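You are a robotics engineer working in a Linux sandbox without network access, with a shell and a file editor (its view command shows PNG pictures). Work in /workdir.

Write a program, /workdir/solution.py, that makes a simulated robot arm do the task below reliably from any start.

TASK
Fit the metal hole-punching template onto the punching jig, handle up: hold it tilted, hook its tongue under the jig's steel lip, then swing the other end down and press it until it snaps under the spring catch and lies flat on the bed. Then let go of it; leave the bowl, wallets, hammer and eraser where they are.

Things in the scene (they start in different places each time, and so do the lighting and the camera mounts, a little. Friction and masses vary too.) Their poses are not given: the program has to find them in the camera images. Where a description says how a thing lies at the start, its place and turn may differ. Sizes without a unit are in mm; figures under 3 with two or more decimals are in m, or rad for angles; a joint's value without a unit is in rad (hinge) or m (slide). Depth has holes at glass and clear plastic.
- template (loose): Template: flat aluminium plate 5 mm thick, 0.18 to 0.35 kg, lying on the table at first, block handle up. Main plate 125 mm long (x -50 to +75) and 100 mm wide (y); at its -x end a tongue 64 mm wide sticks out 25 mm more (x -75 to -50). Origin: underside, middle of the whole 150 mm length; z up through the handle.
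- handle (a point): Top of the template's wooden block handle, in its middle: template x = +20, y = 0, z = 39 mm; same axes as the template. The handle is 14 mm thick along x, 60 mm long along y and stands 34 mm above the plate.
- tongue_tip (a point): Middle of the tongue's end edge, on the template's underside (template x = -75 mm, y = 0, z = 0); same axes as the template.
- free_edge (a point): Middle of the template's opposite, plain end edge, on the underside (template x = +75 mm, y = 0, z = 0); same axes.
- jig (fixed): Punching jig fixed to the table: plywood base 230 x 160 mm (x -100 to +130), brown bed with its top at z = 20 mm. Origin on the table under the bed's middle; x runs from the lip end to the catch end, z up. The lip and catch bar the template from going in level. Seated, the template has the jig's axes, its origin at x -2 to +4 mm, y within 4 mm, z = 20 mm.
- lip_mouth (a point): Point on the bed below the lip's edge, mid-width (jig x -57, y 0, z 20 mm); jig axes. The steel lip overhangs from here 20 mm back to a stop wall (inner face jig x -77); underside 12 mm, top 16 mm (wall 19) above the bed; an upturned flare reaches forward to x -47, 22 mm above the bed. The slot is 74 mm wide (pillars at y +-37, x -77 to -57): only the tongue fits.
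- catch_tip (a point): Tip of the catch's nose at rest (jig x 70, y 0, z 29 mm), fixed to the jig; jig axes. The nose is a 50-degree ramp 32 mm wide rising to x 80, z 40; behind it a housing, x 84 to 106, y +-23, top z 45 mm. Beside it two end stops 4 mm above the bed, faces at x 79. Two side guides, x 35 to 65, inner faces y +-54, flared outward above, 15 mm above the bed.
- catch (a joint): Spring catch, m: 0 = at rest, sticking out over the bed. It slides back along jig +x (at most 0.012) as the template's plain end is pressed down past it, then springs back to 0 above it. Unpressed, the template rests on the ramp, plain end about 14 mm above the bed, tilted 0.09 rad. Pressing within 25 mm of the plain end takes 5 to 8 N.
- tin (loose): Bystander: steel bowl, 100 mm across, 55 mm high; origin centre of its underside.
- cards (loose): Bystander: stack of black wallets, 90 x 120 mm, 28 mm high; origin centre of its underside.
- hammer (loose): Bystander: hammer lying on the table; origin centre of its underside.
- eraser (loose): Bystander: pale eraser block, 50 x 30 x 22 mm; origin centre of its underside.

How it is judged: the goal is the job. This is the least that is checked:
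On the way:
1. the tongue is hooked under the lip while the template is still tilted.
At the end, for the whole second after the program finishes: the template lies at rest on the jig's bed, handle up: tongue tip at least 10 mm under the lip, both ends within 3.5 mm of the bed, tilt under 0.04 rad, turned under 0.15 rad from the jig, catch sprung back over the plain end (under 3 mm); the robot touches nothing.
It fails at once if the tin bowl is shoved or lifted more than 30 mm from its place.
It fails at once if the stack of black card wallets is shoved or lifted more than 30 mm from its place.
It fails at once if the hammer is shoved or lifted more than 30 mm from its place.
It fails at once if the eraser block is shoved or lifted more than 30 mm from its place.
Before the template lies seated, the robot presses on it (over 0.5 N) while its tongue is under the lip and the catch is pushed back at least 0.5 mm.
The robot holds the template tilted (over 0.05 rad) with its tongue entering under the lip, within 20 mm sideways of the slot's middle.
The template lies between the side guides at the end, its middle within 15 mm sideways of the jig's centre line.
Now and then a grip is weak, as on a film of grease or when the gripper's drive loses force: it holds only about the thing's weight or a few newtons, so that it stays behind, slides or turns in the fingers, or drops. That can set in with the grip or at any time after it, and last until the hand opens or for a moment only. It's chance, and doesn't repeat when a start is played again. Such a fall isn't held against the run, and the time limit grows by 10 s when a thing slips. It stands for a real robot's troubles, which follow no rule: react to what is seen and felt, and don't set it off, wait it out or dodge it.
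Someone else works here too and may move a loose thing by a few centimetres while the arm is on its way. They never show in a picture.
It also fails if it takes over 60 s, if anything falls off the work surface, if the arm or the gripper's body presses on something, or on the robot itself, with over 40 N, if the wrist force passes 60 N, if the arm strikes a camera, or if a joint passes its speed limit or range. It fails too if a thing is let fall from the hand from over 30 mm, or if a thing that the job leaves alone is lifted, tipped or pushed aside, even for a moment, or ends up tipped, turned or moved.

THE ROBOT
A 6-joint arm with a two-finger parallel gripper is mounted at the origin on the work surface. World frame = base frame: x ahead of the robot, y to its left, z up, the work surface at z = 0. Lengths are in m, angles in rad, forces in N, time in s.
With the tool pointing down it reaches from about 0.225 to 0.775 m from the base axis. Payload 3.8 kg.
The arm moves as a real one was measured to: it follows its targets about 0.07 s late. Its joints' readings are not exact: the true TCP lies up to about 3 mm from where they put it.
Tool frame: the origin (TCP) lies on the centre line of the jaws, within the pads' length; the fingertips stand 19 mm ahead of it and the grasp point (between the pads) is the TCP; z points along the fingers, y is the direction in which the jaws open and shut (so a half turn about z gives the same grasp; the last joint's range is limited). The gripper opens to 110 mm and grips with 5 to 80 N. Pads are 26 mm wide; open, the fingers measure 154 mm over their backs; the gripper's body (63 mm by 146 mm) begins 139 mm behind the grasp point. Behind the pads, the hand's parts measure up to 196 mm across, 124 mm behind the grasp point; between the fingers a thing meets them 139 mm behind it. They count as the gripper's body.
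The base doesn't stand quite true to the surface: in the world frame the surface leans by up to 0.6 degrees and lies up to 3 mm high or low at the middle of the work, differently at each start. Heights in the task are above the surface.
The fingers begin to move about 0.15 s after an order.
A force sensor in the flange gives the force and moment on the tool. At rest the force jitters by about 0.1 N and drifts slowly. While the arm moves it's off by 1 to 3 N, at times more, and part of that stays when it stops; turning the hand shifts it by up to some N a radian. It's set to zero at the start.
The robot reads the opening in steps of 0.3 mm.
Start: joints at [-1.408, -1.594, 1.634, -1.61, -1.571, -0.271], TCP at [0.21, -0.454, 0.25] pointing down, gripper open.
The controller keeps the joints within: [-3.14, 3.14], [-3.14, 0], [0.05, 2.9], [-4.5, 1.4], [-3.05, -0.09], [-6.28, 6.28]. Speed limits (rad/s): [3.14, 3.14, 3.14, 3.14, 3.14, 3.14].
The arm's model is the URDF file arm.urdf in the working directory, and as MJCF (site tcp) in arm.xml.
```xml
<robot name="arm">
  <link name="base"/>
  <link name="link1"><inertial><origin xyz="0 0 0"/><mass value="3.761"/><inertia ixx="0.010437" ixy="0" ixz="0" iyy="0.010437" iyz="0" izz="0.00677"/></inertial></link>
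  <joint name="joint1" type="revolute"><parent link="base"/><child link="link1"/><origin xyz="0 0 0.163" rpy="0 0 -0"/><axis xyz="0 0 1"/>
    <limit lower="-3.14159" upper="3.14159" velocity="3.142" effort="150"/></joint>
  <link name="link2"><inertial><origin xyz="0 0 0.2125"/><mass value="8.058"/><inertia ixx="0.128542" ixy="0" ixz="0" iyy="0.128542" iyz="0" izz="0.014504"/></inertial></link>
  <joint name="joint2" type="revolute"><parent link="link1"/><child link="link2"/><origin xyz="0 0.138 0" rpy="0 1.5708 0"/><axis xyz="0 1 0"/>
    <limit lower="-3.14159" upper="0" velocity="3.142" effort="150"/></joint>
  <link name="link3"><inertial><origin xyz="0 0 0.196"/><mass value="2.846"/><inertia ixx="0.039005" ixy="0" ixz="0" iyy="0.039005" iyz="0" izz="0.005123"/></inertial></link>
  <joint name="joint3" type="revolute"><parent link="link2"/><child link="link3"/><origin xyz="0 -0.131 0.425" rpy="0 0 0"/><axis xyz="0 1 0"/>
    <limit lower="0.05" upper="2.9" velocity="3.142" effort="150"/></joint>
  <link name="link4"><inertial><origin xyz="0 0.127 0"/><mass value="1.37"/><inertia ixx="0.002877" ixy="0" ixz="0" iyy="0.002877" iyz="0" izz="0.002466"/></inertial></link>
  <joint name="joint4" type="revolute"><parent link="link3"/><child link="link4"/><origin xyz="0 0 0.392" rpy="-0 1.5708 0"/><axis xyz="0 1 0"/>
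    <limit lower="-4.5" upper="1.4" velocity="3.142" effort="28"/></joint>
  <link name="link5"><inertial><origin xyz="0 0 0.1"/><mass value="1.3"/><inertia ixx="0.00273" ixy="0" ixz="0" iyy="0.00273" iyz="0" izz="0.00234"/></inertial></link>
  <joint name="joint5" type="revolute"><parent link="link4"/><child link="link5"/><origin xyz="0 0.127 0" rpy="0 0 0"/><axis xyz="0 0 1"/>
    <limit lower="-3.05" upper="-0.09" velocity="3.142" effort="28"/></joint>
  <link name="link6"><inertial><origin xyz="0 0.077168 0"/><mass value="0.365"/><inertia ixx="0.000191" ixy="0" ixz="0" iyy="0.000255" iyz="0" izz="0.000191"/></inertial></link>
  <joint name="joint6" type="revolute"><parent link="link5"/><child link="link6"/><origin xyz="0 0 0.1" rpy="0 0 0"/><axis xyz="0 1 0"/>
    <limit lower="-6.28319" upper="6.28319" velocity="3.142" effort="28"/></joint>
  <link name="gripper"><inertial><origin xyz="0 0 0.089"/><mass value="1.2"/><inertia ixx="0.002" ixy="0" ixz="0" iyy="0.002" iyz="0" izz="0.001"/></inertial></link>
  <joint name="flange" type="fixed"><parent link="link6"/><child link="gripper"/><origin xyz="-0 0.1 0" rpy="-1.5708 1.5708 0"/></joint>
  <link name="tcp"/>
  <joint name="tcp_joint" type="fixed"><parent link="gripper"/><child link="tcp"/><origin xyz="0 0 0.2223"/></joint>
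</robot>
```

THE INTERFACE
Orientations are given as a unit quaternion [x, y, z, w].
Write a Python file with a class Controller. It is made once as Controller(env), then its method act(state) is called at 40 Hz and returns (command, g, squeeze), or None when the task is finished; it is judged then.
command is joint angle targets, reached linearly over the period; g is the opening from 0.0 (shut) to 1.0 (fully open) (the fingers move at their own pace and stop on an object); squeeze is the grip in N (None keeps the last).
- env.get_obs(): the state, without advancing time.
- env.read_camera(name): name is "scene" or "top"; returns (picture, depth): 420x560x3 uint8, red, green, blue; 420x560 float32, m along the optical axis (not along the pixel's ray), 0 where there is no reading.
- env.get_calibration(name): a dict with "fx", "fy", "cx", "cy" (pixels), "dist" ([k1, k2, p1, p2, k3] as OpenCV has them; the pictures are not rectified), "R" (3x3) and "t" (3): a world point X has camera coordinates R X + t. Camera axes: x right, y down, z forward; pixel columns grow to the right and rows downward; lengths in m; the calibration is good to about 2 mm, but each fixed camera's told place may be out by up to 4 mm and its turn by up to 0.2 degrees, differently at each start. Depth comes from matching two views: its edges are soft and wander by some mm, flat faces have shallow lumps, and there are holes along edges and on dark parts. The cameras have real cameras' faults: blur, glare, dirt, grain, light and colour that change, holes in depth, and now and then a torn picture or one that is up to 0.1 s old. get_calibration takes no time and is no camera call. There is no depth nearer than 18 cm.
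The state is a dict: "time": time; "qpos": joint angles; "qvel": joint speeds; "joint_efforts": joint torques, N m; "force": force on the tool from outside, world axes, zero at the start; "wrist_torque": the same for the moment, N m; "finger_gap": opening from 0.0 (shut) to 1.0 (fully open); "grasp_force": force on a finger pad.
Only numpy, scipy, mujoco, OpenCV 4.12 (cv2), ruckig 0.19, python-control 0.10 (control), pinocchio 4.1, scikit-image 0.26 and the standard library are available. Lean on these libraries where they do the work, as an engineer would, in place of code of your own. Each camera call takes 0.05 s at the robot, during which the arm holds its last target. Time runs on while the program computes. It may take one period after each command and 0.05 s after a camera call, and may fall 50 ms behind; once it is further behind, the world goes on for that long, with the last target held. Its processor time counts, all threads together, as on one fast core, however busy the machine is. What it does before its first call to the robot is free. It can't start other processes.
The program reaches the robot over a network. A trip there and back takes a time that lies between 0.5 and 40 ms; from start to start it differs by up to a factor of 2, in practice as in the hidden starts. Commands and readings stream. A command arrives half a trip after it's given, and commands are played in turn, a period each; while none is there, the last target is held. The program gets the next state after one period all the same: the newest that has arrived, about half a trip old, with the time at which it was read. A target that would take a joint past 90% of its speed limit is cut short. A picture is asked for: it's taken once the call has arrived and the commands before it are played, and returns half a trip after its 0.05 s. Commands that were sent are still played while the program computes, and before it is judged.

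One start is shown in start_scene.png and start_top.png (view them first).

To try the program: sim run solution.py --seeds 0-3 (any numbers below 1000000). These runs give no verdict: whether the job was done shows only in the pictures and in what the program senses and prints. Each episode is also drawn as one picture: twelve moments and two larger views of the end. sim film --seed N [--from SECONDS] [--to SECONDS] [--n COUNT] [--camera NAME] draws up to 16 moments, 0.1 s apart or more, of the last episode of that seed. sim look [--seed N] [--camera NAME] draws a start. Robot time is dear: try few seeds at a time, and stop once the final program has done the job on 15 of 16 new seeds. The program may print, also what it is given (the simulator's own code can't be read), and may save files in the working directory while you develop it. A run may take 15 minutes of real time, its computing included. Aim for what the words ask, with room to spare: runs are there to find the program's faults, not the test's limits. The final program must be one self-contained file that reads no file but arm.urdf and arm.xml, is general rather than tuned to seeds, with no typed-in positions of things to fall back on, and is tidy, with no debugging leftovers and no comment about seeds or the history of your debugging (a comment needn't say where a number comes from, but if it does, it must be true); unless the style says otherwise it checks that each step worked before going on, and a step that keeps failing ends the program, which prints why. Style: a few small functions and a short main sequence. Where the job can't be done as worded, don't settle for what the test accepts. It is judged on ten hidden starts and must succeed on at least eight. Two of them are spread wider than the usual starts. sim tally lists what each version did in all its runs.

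View /workdir/start_scene.png

View /workdir/start_top.png

```bash
cd /workdir; ls -la; cat arm.xml; sim --help; sim run --help; nproc
```

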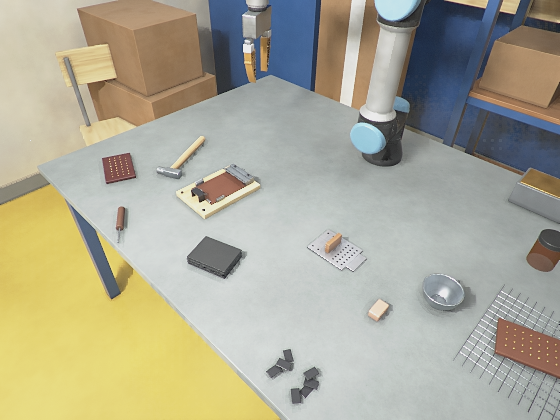

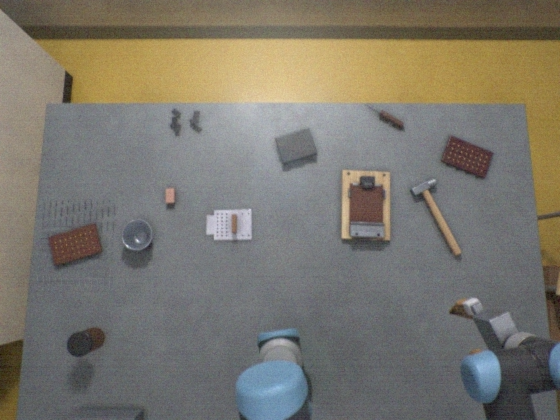

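```text
total 692
drwxr-xr-x  3 agent agent   4096 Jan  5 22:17 .
drwxr-xr-x 23 root  root    4096 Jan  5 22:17 ..
-rw-r--r--  1 agent agent   2853 Jan  1  1970 arm.urdf
-rw-r--r--  1 agent agent   1907 Jan  1  1970 arm.xml
drwxr-xr-x  2 agent agent   4096 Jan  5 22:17 pics
-rw-r--r--  1 agent agent 301113 Jan  1  1970 start_scene.png
-rw-r--r--  1 agent agent 382647 Jan  1  1970 start_top.png
<mujoco model="arm">
  <compiler angle="radian" eulerseq="XYZ"/>
  <worldbody>
    <body name="link1" pos="0 0 0.163" euler="0 0 -0">
      <joint name="joint1" axis="0 0 1" range="-3.14159 3.14159" armature="2.93"/>
      <inertial pos="0 0 0" mass="3.761" fullinertia="0.010437 0.010437 0.00677 0 0 0"/>
      <body name="link2" pos="0 0.138 0" euler="0 1.5708 0">
        <joint name="joint2" axis="0 1 0" range="-3.14159 0" armature="2.94"/>
        <inertial pos="0 0 0.2125" mass="8.058" fullinertia="0.128542 0.128542 0.014504 0 0 0"/>
        <body name="link3" pos="0 -0.131 0.425" euler="0 0 0">
          <joint name="joint3" axis="0 1 0" range="0.05 2.9" armature="2.6"/>
          <inertial pos="0 0 0.196" mass="2.846" fullinertia="0.039005 0.039005 0.005123 0 0 0"/>
          <body name="link4" pos="0 0 0.392" euler="-0 1.5708 0">
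            <joint name="joint4" axis="0 1 0" range="-4.5 1.4" armature="0.307"/>
            <inertial pos="0 0.127 0" mass="1.37" fullinertia="0.002877 0.002877 0.002466 0 0 0"/>
            <body name="link5" pos="0 0.127 0" euler="0 0 0">
              <joint name="joint5" axis="0 0 1" range="-3.05 -0.09" armature="0.302"/>
              <inertial pos="0 0 0.1" mass="1.3" fullinertia="0.00273 0.00273 0.00234 0 0 0"/>
              <body name="link6" pos="0 0 0.1" euler="0 0 0">
                <joint name="joint6" axis="0 1 0" range="-6.28319 6.28319" armature="0.292"/>
                <inertial pos="0 0.077168 0" mass="0.365" fullinertia="0.000191 0.000255 0.000191 0 0 0"/>
                <body name="gripper" pos="-0 0.1 0" euler="-1.5708 1.5708 0">
                  <inertial pos="0 0 0.089" mass="1.2" diaginertia="0.002 0.002 0.001"/>
                  <site name="tcp" pos="0 0 0.2223"/>
                </body>
              </body>
            </body>
          </body>
        </body>
      </body>
    </body>
  </worldbody>
</mujoco>usage: sim [-h] {run,look,film,tally} ...

positional arguments:
  {run,look,film,tally}

options:
  -h, --help            show this help message and exit
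usage: sim run [-h] [--seeds SEEDS] [--film] program

positional arguments:
  program

options:
  -h, --help     show this help message and exit
  --seeds SEEDS
  --film
4
```

```bash
cd /workdir; sim look --help; sim film --help; mkdir -p data; cat > capture.py <<'E'
import numpy as np, pickle, os, time
class Controller:
    def __init__(s, env): s.env=env
    def act(s, st):
        d={'state':st}
        for n in ('scene','top'):
            d[n]=dict(cal=s.env.get_calibration(n), fr=[s.env.read_camera(n) for _ in range(8)])
        key='%d'%(time.time()*1000)+'_%d'%abs(d['top']['cal']['t'][0]*1e6)
        pickle.dump(d,open('data/%s.pkl'%key,'wb'))
        print(key, st, d['top']['cal'], d['scene']['cal'], s.env.get_obs()['time'])
        return None
E
time sim run capture.py --seeds 0-3; ls data pics
```

```text
usage: sim look [-h] [--seed SEED] [--camera CAMERA]

options:
  -h, --help       show this help message and exit
  --seed SEED
  --camera CAMERA
usage: sim film [-h] [--seed SEED] [--from START] [--to STOP] [--n N]
                [--camera CAMERA]

options:
  -h, --help       show this help message and exit
  --seed SEED
  --from START
  --to STOP
  --n N
  --camera CAMERA
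seed 0: ran (2.12 s)
  peaks (forces smoothed over 0.04 s; joint_speed as a share of its limit): {'wrist_N': 0.04, 'joint_speed': 0.0}
  printed:
    1799187491247_9184 {'time': 0.0, 'qpos': array([-1.408308, -1.594308,  1.633812, -1.610292, -1.5708  , -0.27132 ]), 'qvel': array([ 4.92486877e-05, -4.37435588e-04, -1.05349871e-03,  1.06821840e-04,
           -7.05286146e-04,  3.34667954e-04]), 'joint_efforts': array([-6.88449068e-02, -2.31302632e+01, -2.45868584e+01, -2.88221381e+00,
           -1.20943850e-02,  1.73590907e-02]), 'force': array([0., 0., 0.]), 'wrist_torque': array([-7.98158269e-05, -1.12303418e-03,  6.79335057e-04]), 'grasp_force': 0.0, 'finger_gap': 0.9998552036199095} {'fx': 379.715, 'fy': 379.2775, 'cx': 279.8675, 'cy': 208.49375, 'dist': array([-0.05389,  0.05909, -0.00084,  0.00067, -0.01916]), 'R': array([[-0.00587493, -0.99997553, -0.00379839],
           [-0.98317575,  0.00646964, -0.18254749],
           [ 0.1825676 ,  0.00266203, -0.9831897 ]]), 't': array([0.00918403, 0.58916701, 1.13609168])} {'fx': 398.3, 'fy': 398.3, 'cx': 279.5, 'cy': 209.5, 'dist': array([-0.,  0.,  0.,  0.,  0.]), 'R': array([[-0.68297546,  0.73035889,  0.01097331],
           [ 0.49186556,  0.47095735, -0.73230284],
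           [-0.54001185, -0.49474748, -0.68089069]]), 't': array([ 0.37651283, -0.25755088,  1.52751364])} 0.8167
seed 1: ran (2.12 s)
  peaks (forces smoothed over 0.04 s; joint_speed as a share of its limit): {'wrist_N': 0.03, 'joint_speed': 0.0}
  printed:
    1799187491246_30342 {'time': 0.0, 'qpos': array([-1.408296, -1.594296,  1.6338  , -1.610304, -1.5708  , -0.271296]), 'qvel': array([-3.95390489e-04,  2.38801434e-05, -1.42562211e-03, -5.57063432e-05,
            7.06133598e-04,  9.25845691e-04]), 'joint_efforts': array([  0.23053789, -23.39039908, -24.54835429,  -2.86342841,
             0.05940853,   0.04037892]), 'force': array([0., 0., 0.]), 'wrist_torque': array([0.01301661, 0.00867724, 0.0049048 ]), 'grasp_force': 0.0, 'finger_gap': 0.9998552036199095} {'fx': 379.715, 'fy': 379.2775, 'cx': 279.8675, 'cy': 208.49375, 'dist': array([-0.05389,  0.05909, -0.00084,  0.00067, -0.01916]), 'R': array([[-1.99207736e-02, -9.99797900e-01, -2.70588574e-03],
           [-9.83044788e-01,  2.00802532e-02, -1.82262800e-01],
           [ 1.82280300e-01, -9.70809100e-04, -9.83246129e-01]]), 't': array([0.03034287, 0.58750091, 1.15852263])} {'fx': 398.3, 'fy': 398.3, 'cx': 279.5, 'cy': 209.5, 'dist': array([-0.,  0.,  0.,  0.,  0.]), 'R': array([[-0.66158648,  0.74978735,  0.01105764],
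           [ 0.49457962,  0.44738909, -0.74514025],
           [-0.5636438 , -0.48750583, -0.66681612]]), 't': array([ 0.35762557, -0.26812997,  1.50433542])} 0.8167
seed 2: ran (2.12 s)
  peaks (forces smoothed over 0.04 s; joint_speed as a share of its limit): {'wrist_N': 0.03, 'joint_speed': 0.0}
  printed:
    1799187491054_2570 {'time': 0.0, 'qpos': array([-1.408284, -1.594296,  1.633812, -1.610292, -1.570812, -0.271284]), 'qvel': array([-0.00049997, -0.00023139,  0.00136435, -0.00049184,  0.00094989,
           -0.0009363 ]), 'joint_efforts': array([-1.37386869e-01, -2.31799998e+01, -2.45926755e+01, -2.88567881e+00,
           -1.38209742e-02, -3.14227492e-02]), 'force': array([0., 0., 0.]), 'wrist_torque': array([-0.00019982,  0.00189103,  0.00142601]), 'grasp_force': 0.0, 'finger_gap': 0.9998552036199095} {'fx': 379.715, 'fy': 379.2775, 'cx': 279.8675, 'cy': 208.49375, 'dist': array([-0.05389,  0.05909, -0.00084,  0.00067, -0.01916]), 'R': array([[ 0.01466378, -0.9996839 ,  0.02042229],
           [-0.98221745, -0.0182249 , -0.18686022],
           [ 0.18717335, -0.01731905, -0.98217421]]), 't': array([-0.00257052,  0.59114622,  1.1568886 ])} {'fx': 398.3, 'fy': 398.3, 'cx': 279.5, 'cy': 209.5, 'dist': array([-0.,  0.,  0.,  0.,  0.]), 'R': array([[-0.67555113,  0.73715196, -0.01541627],
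           [ 0.50335029,  0.44580733, -0.74019883],
           [-0.53876633, -0.50780194, -0.6722113 ]]), 't': array([ 0.39542081, -0.27033307,  1.52912267])} 0.8167
seed 3: ran (2.12 s)
  peaks (forces smoothed over 0.04 s; joint_speed as a share of its limit): {'wrist_N': 0.02, 'joint_speed': 0.0}
  printed:
    1799187490789_20093 {'time': 0.0, 'qpos': array([-1.408296, -1.594296,  1.6338  , -1.610304, -1.570788, -0.271296]), 'qvel': array([-3.78678760e-04,  4.68130971e-04,  9.53821458e-05,  5.70202620e-04,
            2.83058792e-05, -4.05261973e-04]), 'joint_efforts': array([-2.60003330e-01, -2.34717193e+01, -2.45827030e+01, -2.82293810e+00,
           -1.28819560e-02, -6.14742239e-03]), 'force': array([0., 0., 0.]), 'wrist_torque': array([-0.01024725,  0.001605  ,  0.00781174]), 'grasp_force': 0.0, 'finger_gap': 0.9998552036199095} {'fx': 379.715, 'fy': 379.2775, 'cx': 279.8675, 'cy': 208.49375, 'dist': array([-0.05389,  0.05909, -0.00084,  0.00067, -0.01916]), 'R': array([[ 0.02315421, -0.99968369, -0.00981848],
           [-0.98565966, -0.02118516, -0.16741034],
           [ 0.16714938,  0.01355393, -0.98583841]]), 't': array([0.02009348, 0.57064856, 1.16533192])} {'fx': 398.3, 'fy': 398.3, 'cx': 279.5, 'cy': 209.5, 'dist': array([-0.,  0.,  0.,  0.,  0.]), 'R': array([[-0.67389271,  0.73875572, -0.01042145],
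           [ 0.50748168,  0.45258105, -0.73323444],
           [-0.53696458, -0.49941003, -0.67989606]]), 't': array([ 0.3919755 , -0.2738812 ,  1.51903788])} 0.8167
4 run
data:
1799187490789_20093.pkl
1799187491054_2570.pkl
1799187491246_30342.pkl
1799187491247_9184.pkl

pics:

real	0m7.399s
user	0m0.019s
sys	0m0.005s
```

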